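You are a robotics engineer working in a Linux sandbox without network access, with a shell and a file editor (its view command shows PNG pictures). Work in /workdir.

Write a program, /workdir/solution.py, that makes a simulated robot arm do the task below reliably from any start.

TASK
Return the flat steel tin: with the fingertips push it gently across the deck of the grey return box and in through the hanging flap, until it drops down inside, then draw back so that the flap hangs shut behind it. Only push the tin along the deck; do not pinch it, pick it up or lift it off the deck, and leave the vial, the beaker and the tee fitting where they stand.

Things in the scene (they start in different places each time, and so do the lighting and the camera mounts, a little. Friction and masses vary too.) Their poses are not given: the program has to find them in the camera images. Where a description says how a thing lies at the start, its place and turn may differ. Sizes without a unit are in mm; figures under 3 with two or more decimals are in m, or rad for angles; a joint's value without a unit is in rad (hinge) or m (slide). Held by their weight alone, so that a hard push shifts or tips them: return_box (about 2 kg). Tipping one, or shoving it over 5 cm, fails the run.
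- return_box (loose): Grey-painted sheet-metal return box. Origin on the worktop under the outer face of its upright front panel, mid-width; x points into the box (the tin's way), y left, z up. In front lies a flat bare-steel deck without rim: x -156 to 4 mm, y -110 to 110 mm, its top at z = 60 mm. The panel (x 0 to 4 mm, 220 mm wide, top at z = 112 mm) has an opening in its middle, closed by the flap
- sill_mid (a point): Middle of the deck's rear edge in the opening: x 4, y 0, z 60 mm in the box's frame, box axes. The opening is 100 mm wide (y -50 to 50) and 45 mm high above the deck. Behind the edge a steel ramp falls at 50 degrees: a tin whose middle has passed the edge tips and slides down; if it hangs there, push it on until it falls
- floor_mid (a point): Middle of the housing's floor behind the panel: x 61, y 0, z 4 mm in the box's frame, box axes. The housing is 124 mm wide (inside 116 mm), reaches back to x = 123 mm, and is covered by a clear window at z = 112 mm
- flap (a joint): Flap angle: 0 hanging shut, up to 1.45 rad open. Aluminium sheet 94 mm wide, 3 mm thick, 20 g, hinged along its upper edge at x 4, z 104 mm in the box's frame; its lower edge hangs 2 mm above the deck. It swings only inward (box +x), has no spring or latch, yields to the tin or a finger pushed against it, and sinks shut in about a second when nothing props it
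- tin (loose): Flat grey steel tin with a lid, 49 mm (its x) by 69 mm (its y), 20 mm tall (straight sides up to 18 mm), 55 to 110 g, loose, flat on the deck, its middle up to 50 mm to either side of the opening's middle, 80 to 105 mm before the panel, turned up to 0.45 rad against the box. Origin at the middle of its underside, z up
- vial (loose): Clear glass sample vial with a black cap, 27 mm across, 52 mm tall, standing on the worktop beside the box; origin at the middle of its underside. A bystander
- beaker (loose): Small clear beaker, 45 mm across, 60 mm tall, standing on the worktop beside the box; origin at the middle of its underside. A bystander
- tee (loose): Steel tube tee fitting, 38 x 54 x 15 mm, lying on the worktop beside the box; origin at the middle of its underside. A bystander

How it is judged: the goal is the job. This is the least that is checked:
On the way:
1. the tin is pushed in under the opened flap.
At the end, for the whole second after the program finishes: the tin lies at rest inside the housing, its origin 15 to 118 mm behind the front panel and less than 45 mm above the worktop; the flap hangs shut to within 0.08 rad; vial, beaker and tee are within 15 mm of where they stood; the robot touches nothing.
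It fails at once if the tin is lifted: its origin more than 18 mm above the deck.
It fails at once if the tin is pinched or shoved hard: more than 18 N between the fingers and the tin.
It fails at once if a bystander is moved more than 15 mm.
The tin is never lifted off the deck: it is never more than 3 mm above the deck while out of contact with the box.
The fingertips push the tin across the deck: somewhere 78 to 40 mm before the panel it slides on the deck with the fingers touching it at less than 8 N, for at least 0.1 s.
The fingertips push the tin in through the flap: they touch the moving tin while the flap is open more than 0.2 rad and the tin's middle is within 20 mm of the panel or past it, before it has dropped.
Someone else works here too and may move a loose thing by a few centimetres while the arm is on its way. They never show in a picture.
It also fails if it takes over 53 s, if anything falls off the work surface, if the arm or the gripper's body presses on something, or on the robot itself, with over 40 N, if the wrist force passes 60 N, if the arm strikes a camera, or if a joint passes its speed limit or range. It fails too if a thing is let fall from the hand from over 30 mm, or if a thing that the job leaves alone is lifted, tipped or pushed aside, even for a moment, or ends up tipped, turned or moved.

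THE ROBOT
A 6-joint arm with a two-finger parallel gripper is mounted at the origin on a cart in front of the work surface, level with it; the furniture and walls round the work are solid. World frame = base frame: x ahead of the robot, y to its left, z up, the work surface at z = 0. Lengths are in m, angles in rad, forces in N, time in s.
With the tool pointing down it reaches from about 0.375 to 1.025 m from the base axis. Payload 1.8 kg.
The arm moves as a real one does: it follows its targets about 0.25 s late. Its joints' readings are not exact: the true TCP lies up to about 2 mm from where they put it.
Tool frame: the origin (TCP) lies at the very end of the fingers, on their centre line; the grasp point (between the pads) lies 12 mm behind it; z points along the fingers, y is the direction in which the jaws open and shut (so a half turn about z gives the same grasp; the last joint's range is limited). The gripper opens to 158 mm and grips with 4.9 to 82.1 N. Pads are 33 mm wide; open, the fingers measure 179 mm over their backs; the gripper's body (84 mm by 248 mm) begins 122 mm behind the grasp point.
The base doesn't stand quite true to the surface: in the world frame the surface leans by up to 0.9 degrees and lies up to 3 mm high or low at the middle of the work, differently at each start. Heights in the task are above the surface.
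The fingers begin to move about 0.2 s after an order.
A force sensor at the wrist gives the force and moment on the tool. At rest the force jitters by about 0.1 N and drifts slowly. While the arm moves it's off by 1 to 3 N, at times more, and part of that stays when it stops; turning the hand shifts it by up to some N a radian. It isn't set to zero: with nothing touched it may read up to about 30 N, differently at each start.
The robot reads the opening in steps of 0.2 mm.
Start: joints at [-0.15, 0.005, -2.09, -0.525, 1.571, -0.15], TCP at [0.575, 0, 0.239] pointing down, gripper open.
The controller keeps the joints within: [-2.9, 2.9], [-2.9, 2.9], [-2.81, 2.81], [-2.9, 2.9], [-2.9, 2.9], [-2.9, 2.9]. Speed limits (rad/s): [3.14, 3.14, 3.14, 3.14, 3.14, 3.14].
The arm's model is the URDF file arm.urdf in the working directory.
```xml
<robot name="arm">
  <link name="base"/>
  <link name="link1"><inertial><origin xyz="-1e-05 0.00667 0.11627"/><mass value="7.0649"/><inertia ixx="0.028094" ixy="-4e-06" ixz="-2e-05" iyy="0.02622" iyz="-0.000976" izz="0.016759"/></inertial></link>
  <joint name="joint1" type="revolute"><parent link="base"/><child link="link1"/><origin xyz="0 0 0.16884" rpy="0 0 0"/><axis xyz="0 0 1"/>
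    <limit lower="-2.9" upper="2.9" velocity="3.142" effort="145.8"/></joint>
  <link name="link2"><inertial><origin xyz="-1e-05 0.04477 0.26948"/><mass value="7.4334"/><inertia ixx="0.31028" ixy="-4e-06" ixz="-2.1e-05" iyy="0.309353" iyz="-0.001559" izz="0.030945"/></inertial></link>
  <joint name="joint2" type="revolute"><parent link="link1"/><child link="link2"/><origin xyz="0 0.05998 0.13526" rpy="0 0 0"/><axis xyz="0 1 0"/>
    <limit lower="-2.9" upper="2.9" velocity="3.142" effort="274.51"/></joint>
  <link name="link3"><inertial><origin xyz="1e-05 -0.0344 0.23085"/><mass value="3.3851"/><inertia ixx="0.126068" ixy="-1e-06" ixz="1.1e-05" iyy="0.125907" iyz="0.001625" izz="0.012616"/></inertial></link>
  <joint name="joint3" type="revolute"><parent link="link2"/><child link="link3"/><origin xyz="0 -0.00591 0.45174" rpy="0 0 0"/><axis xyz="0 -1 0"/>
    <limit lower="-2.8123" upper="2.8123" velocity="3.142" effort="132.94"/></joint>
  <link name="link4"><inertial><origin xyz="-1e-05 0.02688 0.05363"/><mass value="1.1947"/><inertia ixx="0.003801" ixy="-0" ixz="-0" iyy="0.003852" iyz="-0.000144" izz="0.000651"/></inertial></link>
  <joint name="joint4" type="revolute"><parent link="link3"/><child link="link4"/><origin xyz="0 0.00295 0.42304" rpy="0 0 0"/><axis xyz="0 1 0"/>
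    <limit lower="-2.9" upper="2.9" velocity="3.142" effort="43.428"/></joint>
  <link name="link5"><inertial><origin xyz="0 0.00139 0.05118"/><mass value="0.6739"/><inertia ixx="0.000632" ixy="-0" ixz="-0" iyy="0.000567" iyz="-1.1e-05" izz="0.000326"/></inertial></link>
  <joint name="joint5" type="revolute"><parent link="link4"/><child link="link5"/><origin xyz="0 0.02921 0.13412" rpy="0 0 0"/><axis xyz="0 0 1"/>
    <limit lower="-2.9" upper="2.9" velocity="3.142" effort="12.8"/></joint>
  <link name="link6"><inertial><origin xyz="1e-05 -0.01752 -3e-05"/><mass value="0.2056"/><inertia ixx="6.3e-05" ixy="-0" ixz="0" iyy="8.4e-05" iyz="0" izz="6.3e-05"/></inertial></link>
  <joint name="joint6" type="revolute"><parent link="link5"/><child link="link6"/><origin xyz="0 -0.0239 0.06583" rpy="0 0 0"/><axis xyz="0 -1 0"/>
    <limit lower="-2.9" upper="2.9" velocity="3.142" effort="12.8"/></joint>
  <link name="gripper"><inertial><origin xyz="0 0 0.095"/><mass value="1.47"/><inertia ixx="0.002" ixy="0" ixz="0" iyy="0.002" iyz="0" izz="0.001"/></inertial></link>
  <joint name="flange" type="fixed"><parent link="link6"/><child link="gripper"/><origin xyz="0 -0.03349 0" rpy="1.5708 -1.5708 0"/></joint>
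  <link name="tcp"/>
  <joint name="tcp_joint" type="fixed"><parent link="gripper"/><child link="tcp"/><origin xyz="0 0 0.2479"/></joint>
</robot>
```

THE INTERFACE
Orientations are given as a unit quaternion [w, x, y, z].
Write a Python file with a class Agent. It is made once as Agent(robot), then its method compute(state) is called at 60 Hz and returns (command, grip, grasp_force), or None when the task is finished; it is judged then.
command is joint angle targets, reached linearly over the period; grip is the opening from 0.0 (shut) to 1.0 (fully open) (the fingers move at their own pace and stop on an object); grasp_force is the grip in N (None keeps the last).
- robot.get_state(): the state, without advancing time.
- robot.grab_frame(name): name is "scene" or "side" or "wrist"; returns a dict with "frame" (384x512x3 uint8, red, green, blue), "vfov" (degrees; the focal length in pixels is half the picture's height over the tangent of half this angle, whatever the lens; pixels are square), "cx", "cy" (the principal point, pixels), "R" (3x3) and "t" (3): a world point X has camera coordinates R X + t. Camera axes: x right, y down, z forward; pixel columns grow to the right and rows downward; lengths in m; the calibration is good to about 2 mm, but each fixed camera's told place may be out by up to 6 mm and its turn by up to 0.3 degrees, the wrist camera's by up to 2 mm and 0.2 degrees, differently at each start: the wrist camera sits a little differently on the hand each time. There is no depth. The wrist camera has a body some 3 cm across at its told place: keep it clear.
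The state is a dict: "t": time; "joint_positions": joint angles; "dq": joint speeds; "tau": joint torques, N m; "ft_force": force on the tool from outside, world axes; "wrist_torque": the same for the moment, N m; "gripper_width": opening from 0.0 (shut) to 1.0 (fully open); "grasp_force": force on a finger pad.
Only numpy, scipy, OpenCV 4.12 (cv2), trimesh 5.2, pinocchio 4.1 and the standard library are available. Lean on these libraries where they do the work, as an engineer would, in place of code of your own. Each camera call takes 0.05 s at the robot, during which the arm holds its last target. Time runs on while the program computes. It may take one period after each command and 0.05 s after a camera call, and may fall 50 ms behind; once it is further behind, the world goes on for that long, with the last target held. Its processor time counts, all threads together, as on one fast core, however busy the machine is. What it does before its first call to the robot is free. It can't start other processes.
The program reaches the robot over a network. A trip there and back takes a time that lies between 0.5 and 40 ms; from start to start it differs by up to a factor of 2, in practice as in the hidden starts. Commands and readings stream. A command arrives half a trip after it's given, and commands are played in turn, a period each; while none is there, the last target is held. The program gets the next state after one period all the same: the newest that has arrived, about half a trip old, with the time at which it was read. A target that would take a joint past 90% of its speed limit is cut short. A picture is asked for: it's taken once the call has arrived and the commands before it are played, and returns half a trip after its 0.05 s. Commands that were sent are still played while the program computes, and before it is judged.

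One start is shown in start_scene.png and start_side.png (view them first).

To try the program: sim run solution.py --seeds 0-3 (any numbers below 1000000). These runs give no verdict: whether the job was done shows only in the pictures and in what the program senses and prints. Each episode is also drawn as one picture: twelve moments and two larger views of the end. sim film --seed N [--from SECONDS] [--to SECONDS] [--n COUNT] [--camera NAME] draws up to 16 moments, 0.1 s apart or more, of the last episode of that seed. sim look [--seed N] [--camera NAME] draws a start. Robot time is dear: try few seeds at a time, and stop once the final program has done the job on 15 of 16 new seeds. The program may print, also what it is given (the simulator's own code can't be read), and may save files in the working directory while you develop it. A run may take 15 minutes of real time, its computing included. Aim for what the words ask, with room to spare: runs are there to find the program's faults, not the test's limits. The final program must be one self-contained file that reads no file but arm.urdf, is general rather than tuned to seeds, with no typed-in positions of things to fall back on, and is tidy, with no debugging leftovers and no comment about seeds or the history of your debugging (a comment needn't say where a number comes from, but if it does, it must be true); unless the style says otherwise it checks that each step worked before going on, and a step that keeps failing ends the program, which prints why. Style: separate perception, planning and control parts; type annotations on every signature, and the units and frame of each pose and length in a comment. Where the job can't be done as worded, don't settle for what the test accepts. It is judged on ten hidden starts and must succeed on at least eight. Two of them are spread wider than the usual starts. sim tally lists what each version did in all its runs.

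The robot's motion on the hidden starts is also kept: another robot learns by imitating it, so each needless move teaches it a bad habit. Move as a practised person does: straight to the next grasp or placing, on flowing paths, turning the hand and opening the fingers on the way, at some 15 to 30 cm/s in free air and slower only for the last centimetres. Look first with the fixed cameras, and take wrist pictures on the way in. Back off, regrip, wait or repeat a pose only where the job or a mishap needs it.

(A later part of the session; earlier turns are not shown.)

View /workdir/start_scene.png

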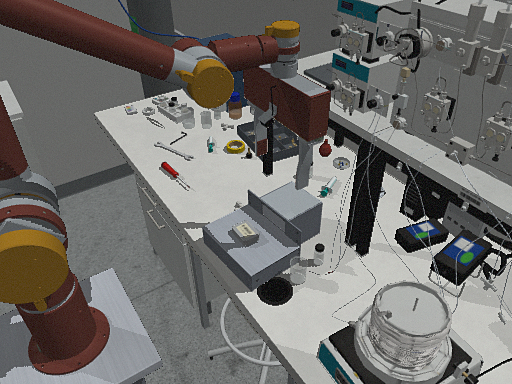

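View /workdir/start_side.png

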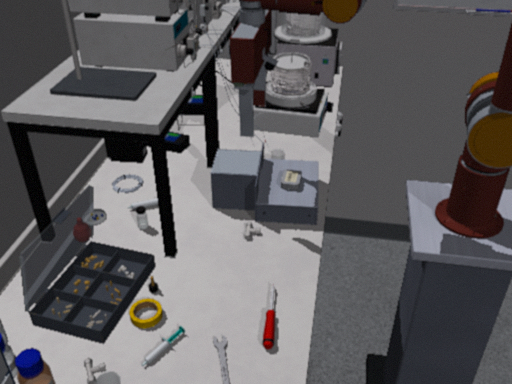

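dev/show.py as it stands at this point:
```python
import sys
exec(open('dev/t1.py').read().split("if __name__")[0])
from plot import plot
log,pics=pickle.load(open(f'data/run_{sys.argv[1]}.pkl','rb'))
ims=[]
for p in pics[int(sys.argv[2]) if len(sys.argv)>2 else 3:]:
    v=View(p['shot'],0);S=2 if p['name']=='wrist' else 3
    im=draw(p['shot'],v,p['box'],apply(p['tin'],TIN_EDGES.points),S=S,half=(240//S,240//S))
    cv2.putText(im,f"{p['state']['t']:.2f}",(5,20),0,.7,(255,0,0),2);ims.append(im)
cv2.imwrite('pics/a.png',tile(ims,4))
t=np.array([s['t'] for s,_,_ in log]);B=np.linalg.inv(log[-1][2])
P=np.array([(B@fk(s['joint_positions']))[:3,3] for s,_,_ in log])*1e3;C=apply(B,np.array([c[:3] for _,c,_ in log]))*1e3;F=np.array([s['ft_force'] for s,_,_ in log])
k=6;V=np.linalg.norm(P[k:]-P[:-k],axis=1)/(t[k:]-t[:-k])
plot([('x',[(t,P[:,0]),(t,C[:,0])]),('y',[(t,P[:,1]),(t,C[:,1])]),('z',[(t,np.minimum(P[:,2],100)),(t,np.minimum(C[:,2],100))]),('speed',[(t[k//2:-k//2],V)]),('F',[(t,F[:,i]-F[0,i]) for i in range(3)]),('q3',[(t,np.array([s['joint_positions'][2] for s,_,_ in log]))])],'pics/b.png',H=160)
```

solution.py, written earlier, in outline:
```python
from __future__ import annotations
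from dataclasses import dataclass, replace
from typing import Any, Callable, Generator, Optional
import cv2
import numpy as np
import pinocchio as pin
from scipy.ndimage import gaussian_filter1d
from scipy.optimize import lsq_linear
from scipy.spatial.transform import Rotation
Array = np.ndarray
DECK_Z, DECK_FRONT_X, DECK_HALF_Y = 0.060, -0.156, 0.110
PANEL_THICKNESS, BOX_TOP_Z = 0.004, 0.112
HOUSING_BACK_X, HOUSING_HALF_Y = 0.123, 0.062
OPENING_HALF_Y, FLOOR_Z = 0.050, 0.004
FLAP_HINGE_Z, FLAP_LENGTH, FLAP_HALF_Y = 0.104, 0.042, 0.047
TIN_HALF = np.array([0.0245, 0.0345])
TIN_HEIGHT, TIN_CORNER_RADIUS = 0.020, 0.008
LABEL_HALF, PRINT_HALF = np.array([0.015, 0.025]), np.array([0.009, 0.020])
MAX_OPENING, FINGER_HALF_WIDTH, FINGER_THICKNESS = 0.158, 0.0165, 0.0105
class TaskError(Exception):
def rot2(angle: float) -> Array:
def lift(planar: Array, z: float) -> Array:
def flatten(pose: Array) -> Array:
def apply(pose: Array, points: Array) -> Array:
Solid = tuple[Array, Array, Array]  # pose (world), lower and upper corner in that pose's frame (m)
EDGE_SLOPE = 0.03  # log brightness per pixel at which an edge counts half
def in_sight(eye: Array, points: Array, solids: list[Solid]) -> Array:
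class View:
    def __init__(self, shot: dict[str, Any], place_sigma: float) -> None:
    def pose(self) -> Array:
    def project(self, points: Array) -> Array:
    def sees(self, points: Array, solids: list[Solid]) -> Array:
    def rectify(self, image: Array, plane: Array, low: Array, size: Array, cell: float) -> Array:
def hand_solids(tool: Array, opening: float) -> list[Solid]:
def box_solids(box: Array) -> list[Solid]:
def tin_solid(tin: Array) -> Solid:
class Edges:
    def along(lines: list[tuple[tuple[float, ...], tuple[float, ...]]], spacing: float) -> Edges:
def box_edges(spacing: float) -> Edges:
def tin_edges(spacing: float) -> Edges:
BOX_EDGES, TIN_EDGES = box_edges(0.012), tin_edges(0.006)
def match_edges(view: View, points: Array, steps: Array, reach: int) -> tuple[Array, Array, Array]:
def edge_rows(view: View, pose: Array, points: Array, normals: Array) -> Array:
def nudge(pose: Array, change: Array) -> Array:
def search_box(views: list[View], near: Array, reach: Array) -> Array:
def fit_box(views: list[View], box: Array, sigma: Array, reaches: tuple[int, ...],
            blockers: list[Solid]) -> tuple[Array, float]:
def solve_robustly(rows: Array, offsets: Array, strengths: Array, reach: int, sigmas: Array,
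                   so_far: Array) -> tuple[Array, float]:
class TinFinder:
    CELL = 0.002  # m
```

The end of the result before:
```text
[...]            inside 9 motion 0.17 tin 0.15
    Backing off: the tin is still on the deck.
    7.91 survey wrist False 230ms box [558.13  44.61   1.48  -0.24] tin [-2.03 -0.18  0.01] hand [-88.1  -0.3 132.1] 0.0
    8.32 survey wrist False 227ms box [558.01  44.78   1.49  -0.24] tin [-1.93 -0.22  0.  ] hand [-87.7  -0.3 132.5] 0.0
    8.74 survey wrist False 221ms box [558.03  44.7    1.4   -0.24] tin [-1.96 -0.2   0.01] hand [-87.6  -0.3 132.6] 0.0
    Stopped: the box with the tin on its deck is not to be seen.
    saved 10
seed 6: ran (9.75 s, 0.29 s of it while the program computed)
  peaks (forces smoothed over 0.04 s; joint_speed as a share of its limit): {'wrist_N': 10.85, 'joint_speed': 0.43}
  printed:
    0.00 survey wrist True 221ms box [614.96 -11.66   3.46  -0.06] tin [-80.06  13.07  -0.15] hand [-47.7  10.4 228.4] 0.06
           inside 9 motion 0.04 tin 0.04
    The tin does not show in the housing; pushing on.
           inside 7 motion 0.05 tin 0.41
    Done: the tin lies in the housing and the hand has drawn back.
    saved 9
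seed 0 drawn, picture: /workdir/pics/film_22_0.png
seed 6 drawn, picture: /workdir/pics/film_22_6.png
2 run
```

```bash
cd /workdir; python dev/show.py 9 9; cp pics/a.png pics/c.png; sim film --seed 6 --from 5.6 --to 7.6 --n 12 --camera side; cat > dev/t10.py <<'E'
import sys;sys.path.insert(0,'.')
from solution import *
import pickle
np.set_printoptions(precision=3,suppress=True,linewidth=150)
a=Arm()
log,pics=pickle.load(open('data/run_9.pkl','rb'))
for s,c,b in log[::2]:
    if 6.0<s['t']<7.7:
        T=np.linalg.solve(b,a.tool(s['joint_positions']));print(round(s['t'],2),T[:3,3]*1e3,round(T[0,2],3),s['ft_force']-log[0][0]['ft_force'],(s['wrist_torque']-log[0][0]['wrist_torque']))
log,pics=pickle.load(open('data/run_10.pkl','rb'))
sh={p['name']:p['shot'] for p in pics[-3:]}
S=Scene(lambda n:sh[n]);S.tool=a.tool(pics[-1]['state']['joint_positions']);S.opening=.032
vs=[S.take(n) for n in sh]
b=search_box(vs,lift(np.array([.65,0,0]),0),np.array([.22,.3,.8]));b,s=fit_box(vs,b,np.array([0.02, 0.02, 0.003, 0.008, 0.008, 0.1]),(7, 5, 3, 2, 2), []);print(s,S.finder.search(vs,b,*S.WHOLE_DECK))
E
python dev/t10.py; ls -t pics | head -2
```

View /workdir/pics/c.png

```text
picture: /workdir/pics/part_1_6.png
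6.03 [-62.368  -0.341  76.132] 0.327 [-0.128  0.419 -0.392] [0.167 0.623 0.194]
6.07 [-61.601  -0.305  74.825] 0.33 [0.127 0.008 0.156] [0.137 0.574 0.185]
6.1 [-61.309  -0.274  73.457] 0.331 [-0.906 -0.298  0.398] [0.118 0.665 0.184]
6.13 [-60.951  -0.114  72.106] 0.332 [-1.45   0.319 -0.366] [0.17  0.79  0.204]
6.17 [-59.65   -0.105  71.294] 0.333 [-1.129  0.323 -1.183] [0.204 0.782 0.223]
6.2 [-57.482  -0.51   71.199] 0.335 [-1.037  0.254 -0.31 ] [0.155 0.717 0.221]
6.23 [-54.885  -1.017  71.506] 0.338 [-0.673  0.1    0.457] [0.112 0.667 0.189]
6.27 [-52.287  -1.262  71.79 ] 0.341 [-0.321 -0.105  0.744] [0.135 0.635 0.2  ]
6.3 [-49.841  -1.497  71.97 ] 0.343 [-0.216  0.242 -0.372] [0.172 0.654 0.21 ]
6.33 [-47.426  -1.911  72.252] 0.345 [-0.443  0.231 -0.541] [0.16  0.681 0.224]
6.37 [-44.887  -2.351  72.741] 0.347 [-0.717 -0.271 -0.536] [0.15  0.696 0.195]
6.4 [-42.208  -2.696  73.398] 0.35 [-1.06  -0.184 -0.496] [0.141 0.694 0.192]
6.43 [-39.599  -2.967  74.031] 0.352 [-0.591 -0.165  0.817] [0.114 0.642 0.205]
6.47 [-37.316  -3.016  74.194] 0.353 [-0.141 -0.965  0.094] [0.096 0.636 0.196]
6.5 [-35.448  -2.712  73.881] 0.352 [-1.412 -0.01   0.969] [0.177 0.905 0.236]
6.53 [-33.85   -2.539  73.574] 0.352 [-4.384 -0.377  3.665] [0.125 1.078 0.171]
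6.57 [-31.998  -2.368  73.53 ] 0.351 [-3.821 -0.568  3.751] [0.098 1.061 0.16 ]
6.6 [-29.883  -2.064  73.509] 0.352 [-3.312 -0.702  4.517] [0.079 1.008 0.172]
6.63 [-27.902  -1.832  73.429] 0.351 [-4.542 -0.862  5.097] [0.057 1.083 0.149]
6.67 [-25.923  -1.58   73.399] 0.351 [-4.857 -0.44   6.143] [0.044 1.113 0.139]
6.7 [-23.905  -1.296  73.394] 0.351 [-4.575 -0.406  6.287] [0.018 1.108 0.16 ]
6.73 [-21.85   -1.048  73.448] 0.352 [-4.622  0.116  7.323] [0.049 1.1   0.157]
6.77 [-19.694  -0.908  73.767] 0.352 [-5.657  0.057  8.628] [0.07  1.087 0.149]
6.8 [-17.276  -0.864  74.54 ] 0.354 [-5.267 -0.112 11.022] [-0.002  0.775  0.141]
6.83 [-14.716  -0.866  75.554] 0.357 [-0.627 -0.613  8.784] [-0.065  0.16   0.129]
6.87 [-13.332  -0.886  76.146] 0.359 [ 1.972 -0.576  7.11 ] [ 0.012 -0.134  0.182]
6.9 [-14.054  -0.919  75.886] 0.358 [-1.844 -0.932  8.682] [0.059 0.135 0.201]
6.93 [-14.783  -0.88   75.52 ] 0.357 [-4.749 -0.407  9.975] [-0.112  0.474  0.111]
6.97 [-14.435  -0.838  75.652] 0.357 [-1.824 -0.484  9.076] [-0.091  0.221  0.133]
7.0 [-14.439  -0.897  75.682] 0.358 [-1.303 -0.672  9.362] [0.071 0.067 0.197]
7.03 [-15.236  -0.893  75.349] 0.357 [-2.972 -0.485 10.605] [-0.057  0.21   0.123]
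7.07 [-16.333  -0.828  74.931] 0.356 [-3.458 -0.656 10.87 ] [-0.191  0.353  0.08 ]
7.1 [-17.786  -0.824  74.307] 0.355 [-3.299 -1.027 10.09 ] [-0.128  0.421  0.116]
7.13 [-19.949  -0.804  73.397] 0.352 [-0.573 -1.677  5.635] [-0.242  0.325  0.064]
7.17 [-22.     -0.67   73.198] 0.351 [ 1.889 -2.507  4.708] [-0.445 -0.307 -0.024]
7.2 [-24.701   0.074  72.965] 0.349 [ 2.232 -1.833  2.026] [-0.061  0.284  0.172]
7.23 [-29.215   1.217  71.8  ] 0.344 [ 0.591  0.037 -2.172] [0.151 0.646 0.212]
7.27 [-33.905   2.194  71.807] 0.341 [-1.314  1.624 -2.603] [0.293 0.86  0.26 ]
7.3 [-37.812   2.195  73.38 ] 0.338 [-1.803  0.281 -0.538] [0.141 0.871 0.195]
7.33 [-40.905   2.37   75.69 ] 0.334 [-0.863  0.069  0.612] [0.144 0.679 0.207]
7.37 [-44.114   2.647  77.765] 0.327 [-0.423 -0.309  0.313] [0.113 0.638 0.19 ]
7.4 [-47.656   2.828  79.711] 0.318 [-0.366  0.591 -0.105] [0.172 0.677 0.2  ]
7.43 [-51.066   2.813  81.915] 0.307 [-0.722  0.547 -0.317] [0.138 0.702 0.183]
7.47 [-53.994   2.797  84.512] 0.297 [-0.392 -0.651 -0.193] [0.12  0.632 0.166]
7.5 [-56.856   2.709  87.312] 0.286 [ 0.62  -0.575  0.072] [0.118 0.462 0.167]
7.53 [-60.49    2.574  89.553] 0.274 [ 0.015 -0.907  0.686] [0.089 0.475 0.14 ]
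7.57 [-64.473   2.701  91.106] 0.26 [-1.537 -0.935 -0.281] [0.103 0.626 0.147]
7.6 [-67.763   2.877  92.744] 0.247 [-1.215  0.206 -1.051] [0.175 0.61  0.155]
7.63 [-70.17    2.576  94.886] 0.236 [-0.261 -0.181 -0.704] [0.103 0.532 0.151]
7.67 [-71.944   2.188  97.279] 0.226 [-0.142 -0.171  0.108] [0.078 0.482 0.113]
0.9074733096085409 (array([-0.024,  0.   ,  0.   ]), 0.554800271987915)
part_1_6.png
c.png
```

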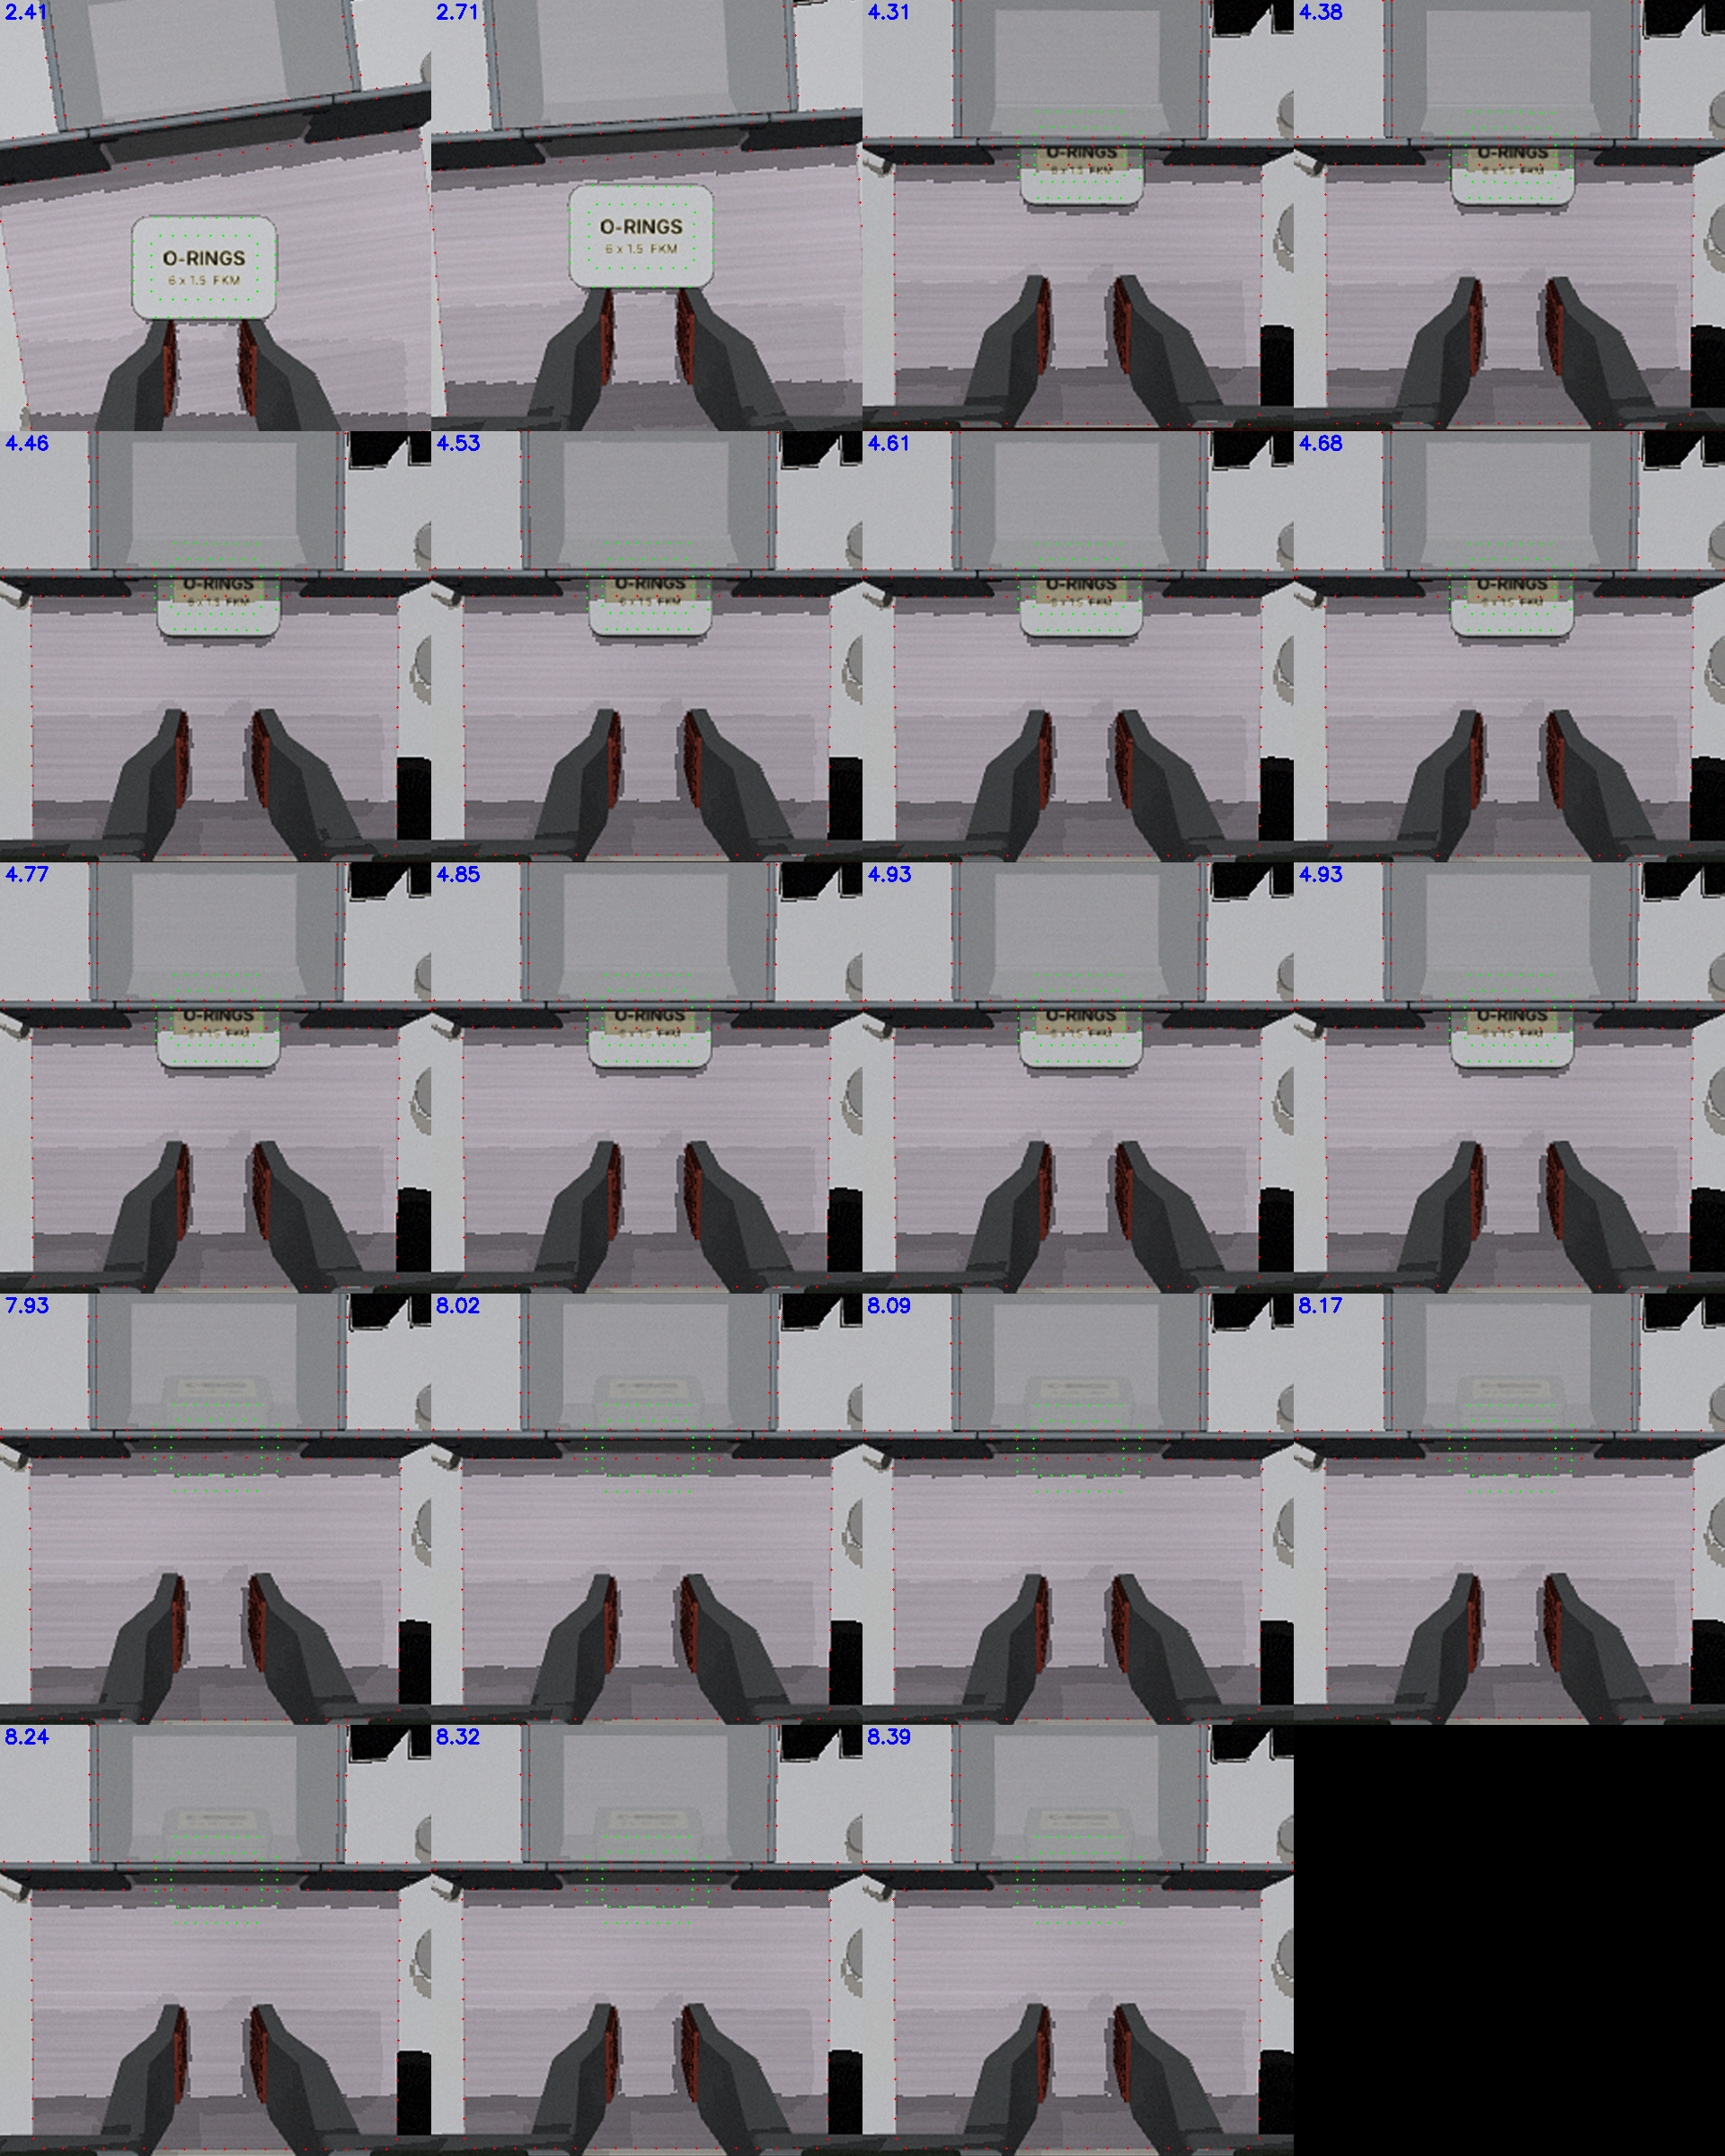

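```bash
cd /workdir; cat > dev/t11.py <<'E'
import sys;sys.path.insert(0,'.')
from solution import *
import pickle
np.set_printoptions(precision=2,suppress=True,linewidth=200)
a=Arm()
for k in (3,4,5,6,9,10):
  log,pics=pickle.load(open(f'data/run_{k}.pkl','rb'));b=pics[-1]['box'];print('run',k)
  for p in pics[3:]:
    if p['name']!='wrist':continue
    h=np.linalg.solve(b,a.tool(p['state']['joint_positions']))[:3,3]
    if h[0]<-.1 and h[2]>.075 and h[2]<.1 or (h[2]>.095 and p['state']['t']>4):
      v=View(p['shot'],0);v.hand=hand_solids(a.tool(p['state']['joint_positions']),.032)
      bb,_=fit_box([v],b,np.array([0.005, 0.005, 0.001, 0.001, 0.001, 0.05]),(3,2),[])
      pl=nudge(bb,np.array([.002,0,0,0,-np.pi/2,0]))
      f=v.rectify(v.grey,pl,np.array([.050,-.09]),np.array([11,181]),.001*1) if 0 else v.rectify(v.grey,pl,np.array([.040,-.09]),np.array([61,181]),.001)
      print(round(p['state']['t'],2),(h*1e3).round(),f[::5,60:121].mean(1)-np.r_['1',f[35:55,10:30],f[35:55,-30:-10]].mean())
E
python dev/t11.py
```

```text
run 3
1.51 [-132.   20.   98.] [-0. -0. -0. -0. -0. -0. -0. -0. -0. -0. -0. -0. -0.]
4.42 [-68.   3.  99.] [0. 0. 0. 0. 0. 0. 0. 0. 0. 0. 0. 0. 0.]
4.53 [-74.   3. 106.] [-0. -0. -0. -0. -0. -0. -0. -0. -0. -0. -0. -0. -0.]
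4.64 [-77.   1. 108.] [0. 0. 0. 0. 0. 0. 0. 0. 0. 0. 0. 0. 0.]
4.75 [-79.   0. 109.] [0. 0. 0. 0. 0. 0. 0. 0. 0. 0. 0. 0. 0.]
4.86 [-80.  -1. 110.] [0. 0. 0. 0. 0. 0. 0. 0. 0. 0. 0. 0. 0.]
4.97 [-80.  -1. 110.] [0. 0. 0. 0. 0. 0. 0. 0. 0. 0. 0. 0. 0.]
5.07 [-80.  -1. 110.] [-0. -0. -0. -0. -0. -0. -0. -0. -0. -0. -0. -0. -0.]
5.17 [-80.  -1. 110.] [0. 0. 0. 0. 0. 0. 0. 0. 0. 0. 0. 0. 0.]
5.27 [-80.  -1. 110.] [0. 0. 0. 0. 0. 0. 0. 0. 0. 0. 0. 0. 0.]
run 4
1.78 [-147.    6.  100.] [-0. -0. -0. -0. -0. -0. -0. -0. -0. -0. -0. -0. -0.]
2.09 [-145.    7.   77.] [0. 0. 0. 0. 0. 0. 0. 0. 0. 0. 0. 0. 0.]
5.12 [-68.   5.  99.] [0. 0. 0. 0. 0. 0. 0. 0. 0. 0. 0. 0. 0.]
5.23 [-74.   5. 105.] [-0. -0. -0. -0. -0. -0. -0. -0. -0. -0. -0. -0. -0.]
5.33 [-77.   4. 108.] [0. 0. 0. 0. 0. 0. 0. 0. 0. 0. 0. 0. 0.]
5.43 [-79.   3. 109.] [-0. -0. -0. -0. -0. -0. -0. -0. -0. -0. -0. -0. -0.]
5.53 [-79.   2. 110.] [-0. -0. -0. -0. -0. -0. -0. -0. -0. -0. -0. -0. -0.]
5.63 [-80.   2. 110.] [-0. -0. -0. -0. -0. -0. -0. -0. -0. -0. -0. -0. -0.]
5.73 [-80.   2. 110.] [0. 0. 0. 0. 0. 0. 0. 0. 0. 0. 0. 0. 0.]
5.83 [-80.   1. 110.] [0. 0. 0. 0. 0. 0. 0. 0. 0. 0. 0. 0. 0.]
5.93 [-80.   2. 110.] [0. 0. 0. 0. 0. 0. 0. 0. 0. 0. 0. 0. 0.]
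6.03 [-80.   2. 110.] [-0. -0. -0. -0. -0. -0. -0. -0. -0. -0. -0. -0. -0.]
run 5
6.43 [-67.  -1.  98.] [0. 0. 0. 0. 0. 0. 0. 0. 0. 0. 0. 0. 0.]
6.53 [-73.  -1. 105.] [-0. -0. -0. -0. -0. -0. -0. -0. -0. -0. -0. -0. -0.]
6.63 [-76.  -1. 108.] [0. 0. 0. 0. 0. 0. 0. 0. 0. 0. 0. 0. 0.]
6.74 [-78.  -0. 109.] [0. 0. 0. 0. 0. 0. 0. 0. 0. 0. 0. 0. 0.]
6.84 [-79.  -0. 109.] [-0. -0. -0. -0. -0. -0. -0. -0. -0. -0. -0. -0. -0.]
6.94 [-80.   0. 110.] [-0. -0. -0. -0. -0. -0. -0. -0. -0. -0. -0. -0. -0.]
7.04 [-80.   0. 110.] [0. 0. 0. 0. 0. 0. 0. 0. 0. 0. 0. 0. 0.]
7.15 [-80.   0. 110.] [0. 0. 0. 0. 0. 0. 0. 0. 0. 0. 0. 0. 0.]
7.25 [-80.   0. 110.] [-0. -0. -0. -0. -0. -0. -0. -0. -0. -0. -0. -0. -0.]
7.35 [-80.   0. 110.] [0. 0. 0. 0. 0. 0. 0. 0. 0. 0. 0. 0. 0.]
7.35 [-80.   0. 110.] [0. 0. 0. 0. 0. 0. 0. 0. 0. 0. 0. 0. 0.]
run 6
6.51 [-68.   1.  99.] [0. 0. 0. 0. 0. 0. 0. 0. 0. 0. 0. 0. 0.]
6.61 [-73.   2. 105.] [0. 0. 0. 0. 0. 0. 0. 0. 0. 0. 0. 0. 0.]
6.71 [-76.   1. 108.] [0. 0. 0. 0. 0. 0. 0. 0. 0. 0. 0. 0. 0.]
6.81 [-78.   1. 109.] [-0. -0. -0. -0. -0. -0. -0. -0. -0. -0. -0. -0. -0.]
6.92 [-79.   0. 110.] [0. 0. 0. 0. 0. 0. 0. 0. 0. 0. 0. 0. 0.]
7.03 [-80.  -0. 110.] [-0. -0. -0. -0. -0. -0. -0. -0. -0. -0. -0. -0. -0.]
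7.13 [-80.  -0. 110.] [0. 0. 0. 0. 0. 0. 0. 0. 0. 0. 0. 0. 0.]
7.23 [-80.  -0. 110.] [-0. -0. -0. -0. -0. -0. -0. -0. -0. -0. -0. -0. -0.]
7.33 [-80.  -0. 110.] [-0. -0. -0. -0. -0. -0. -0. -0. -0. -0. -0. -0. -0.]
7.43 [-80.  -0. 110.] [0. 0. 0. 0. 0. 0. 0. 0. 0. 0. 0. 0. 0.]
7.43 [-80.  -0. 110.] [-0. -0. -0. -0. -0. -0. -0. -0. -0. -0. -0. -0. -0.]
run 9
1.51 [-132.   20.   97.] [-0. -0. -0. -0. -0. -0. -0. -0. -0. -0. -0. -0. -0.]
4.31 [-78.   0. 109.] [-0. -0. -0. -0. -0. -0. -0. -0. -0. -0. -0. -0. -0.]
4.38 [-79.  -0. 109.] [-0. -0. -0. -0. -0. -0. -0. -0. -0. -0. -0. -0. -0.]
4.46 [-80.  -1. 109.] [0. 0. 0. 0. 0. 0. 0. 0. 0. 0. 0. 0. 0.]
4.53 [-80.  -1. 109.] [-0. -0. -0. -0. -0. -0. -0. -0. -0. -0. -0. -0. -0.]
4.61 [-80.  -1. 110.] [0. 0. 0. 0. 0. 0. 0. 0. 0. 0. 0. 0. 0.]
4.68 [-80.  -1. 110.] [-0. -0. -0. -0. -0. -0. -0. -0. -0. -0. -0. -0. -0.]
4.77 [-80.  -1. 110.] [0. 0. 0. 0. 0. 0. 0. 0. 0. 0. 0. 0. 0.]
4.85 [-80.  -1. 110.] [-0. -0. -0. -0. -0. -0. -0. -0. -0. -0. -0. -0. -0.]
4.93 [-80.  -1. 110.] [0. 0. 0. 0. 0. 0. 0. 0. 0. 0. 0. 0. 0.]
4.93 [-80.  -1. 110.] [0. 0. 0. 0. 0. 0. 0. 0. 0. 0. 0. 0. 0.]
7.93 [-81.   2. 106.] [0. 0. 0. 0. 0. 0. 0. 0. 0. 0. 0. 0. 0.]
8.02 [-81.   1. 107.] [-0. -0. -0. -0. -0. -0. -0. -0. -0. -0. -0. -0. -0.]
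8.09 [-81.   1. 108.] [0. 0. 0. 0. 0. 0. 0. 0. 0. 0. 0. 0. 0.]
8.17 [-81.   1. 109.] [-0. -0. -0. -0. -0. -0. -0. -0. -0. -0. -0. -0. -0.]
8.24 [-81.   1. 109.] [-0. -0. -0. -0. -0. -0. -0. -0. -0. -0. -0. -0. -0.]
8.32 [-81.   1. 109.] [0. 0. 0. 0. 0. 0. 0. 0. 0. 0. 0. 0. 0.]
8.39 [-80.   0. 110.] [0. 0. 0. 0. 0. 0. 0. 0. 0. 0. 0. 0. 0.]
run 10
6.32 [-77.  -2. 109.] [-0. -0. -0. -0. -0. -0. -0. -0. -0. -0. -0. -0. -0.]
6.4 [-78.  -1. 109.] [0. 0. 0. 0. 0. 0. 0. 0. 0. 0. 0. 0. 0.]
6.48 [-79.  -1. 109.] [-0. -0. -0. -0. -0. -0. -0. -0. -0. -0. -0. -0. -0.]
6.56 [-80.  -0. 110.] [0. 0. 0. 0. 0. 0. 0. 0. 0. 0. 0. 0. 0.]
6.64 [-80.  -0. 110.] [-0. -0. -0. -0. -0. -0. -0. -0. -0. -0. -0. -0. -0.]
6.72 [-80.  -0. 110.] [-0. -0. -0. -0. -0. -0. -0. -0. -0. -0. -0. -0. -0.]
6.81 [-80.  -0. 110.] [-0. -0. -0. -0. -0. -0. -0. -0. -0. -0. -0. -0. -0.]
6.88 [-80.  -0. 110.] [0. 0. 0. 0. 0. 0. 0. 0. 0. 0. 0. 0. 0.]
6.97 [-80.  -0. 110.] [-0. -0. -0. -0. -0. -0. -0. -0. -0. -0. -0. -0. -0.]
6.97 [-80.  -0. 110.] [-0. -0. -0. -0. -0. -0. -0. -0. -0. -0. -0. -0. -0.]
7.91 [-89.  -0. 131.] [-0. -0. -0. -0. -0. -0. -0. -0. -0. -0. -0. -0. -0.]
8.32 [-88.  -0. 132.] [-0. -0. -0. -0. -0. -0. -0. -0. -0. -0. -0. -0. -0.]
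8.74 [-88.  -0. 132.] [-0. -0. -0. -0. -0. -0. -0. -0. -0. -0. -0. -0. -0.]
/workdir/solution.py:316: RuntimeWarning: divide by zero encountered in power
  change = np.linalg.solve((rows.T * odds.sum(axis=1)) @ rows + np.diag(sigmas**-2.0),
/workdir/solution.py:317: RuntimeWarning: invalid value encountered in divide
  rows.T @ (odds * offsets).sum(axis=1) - so_far / sigmas**2)
```

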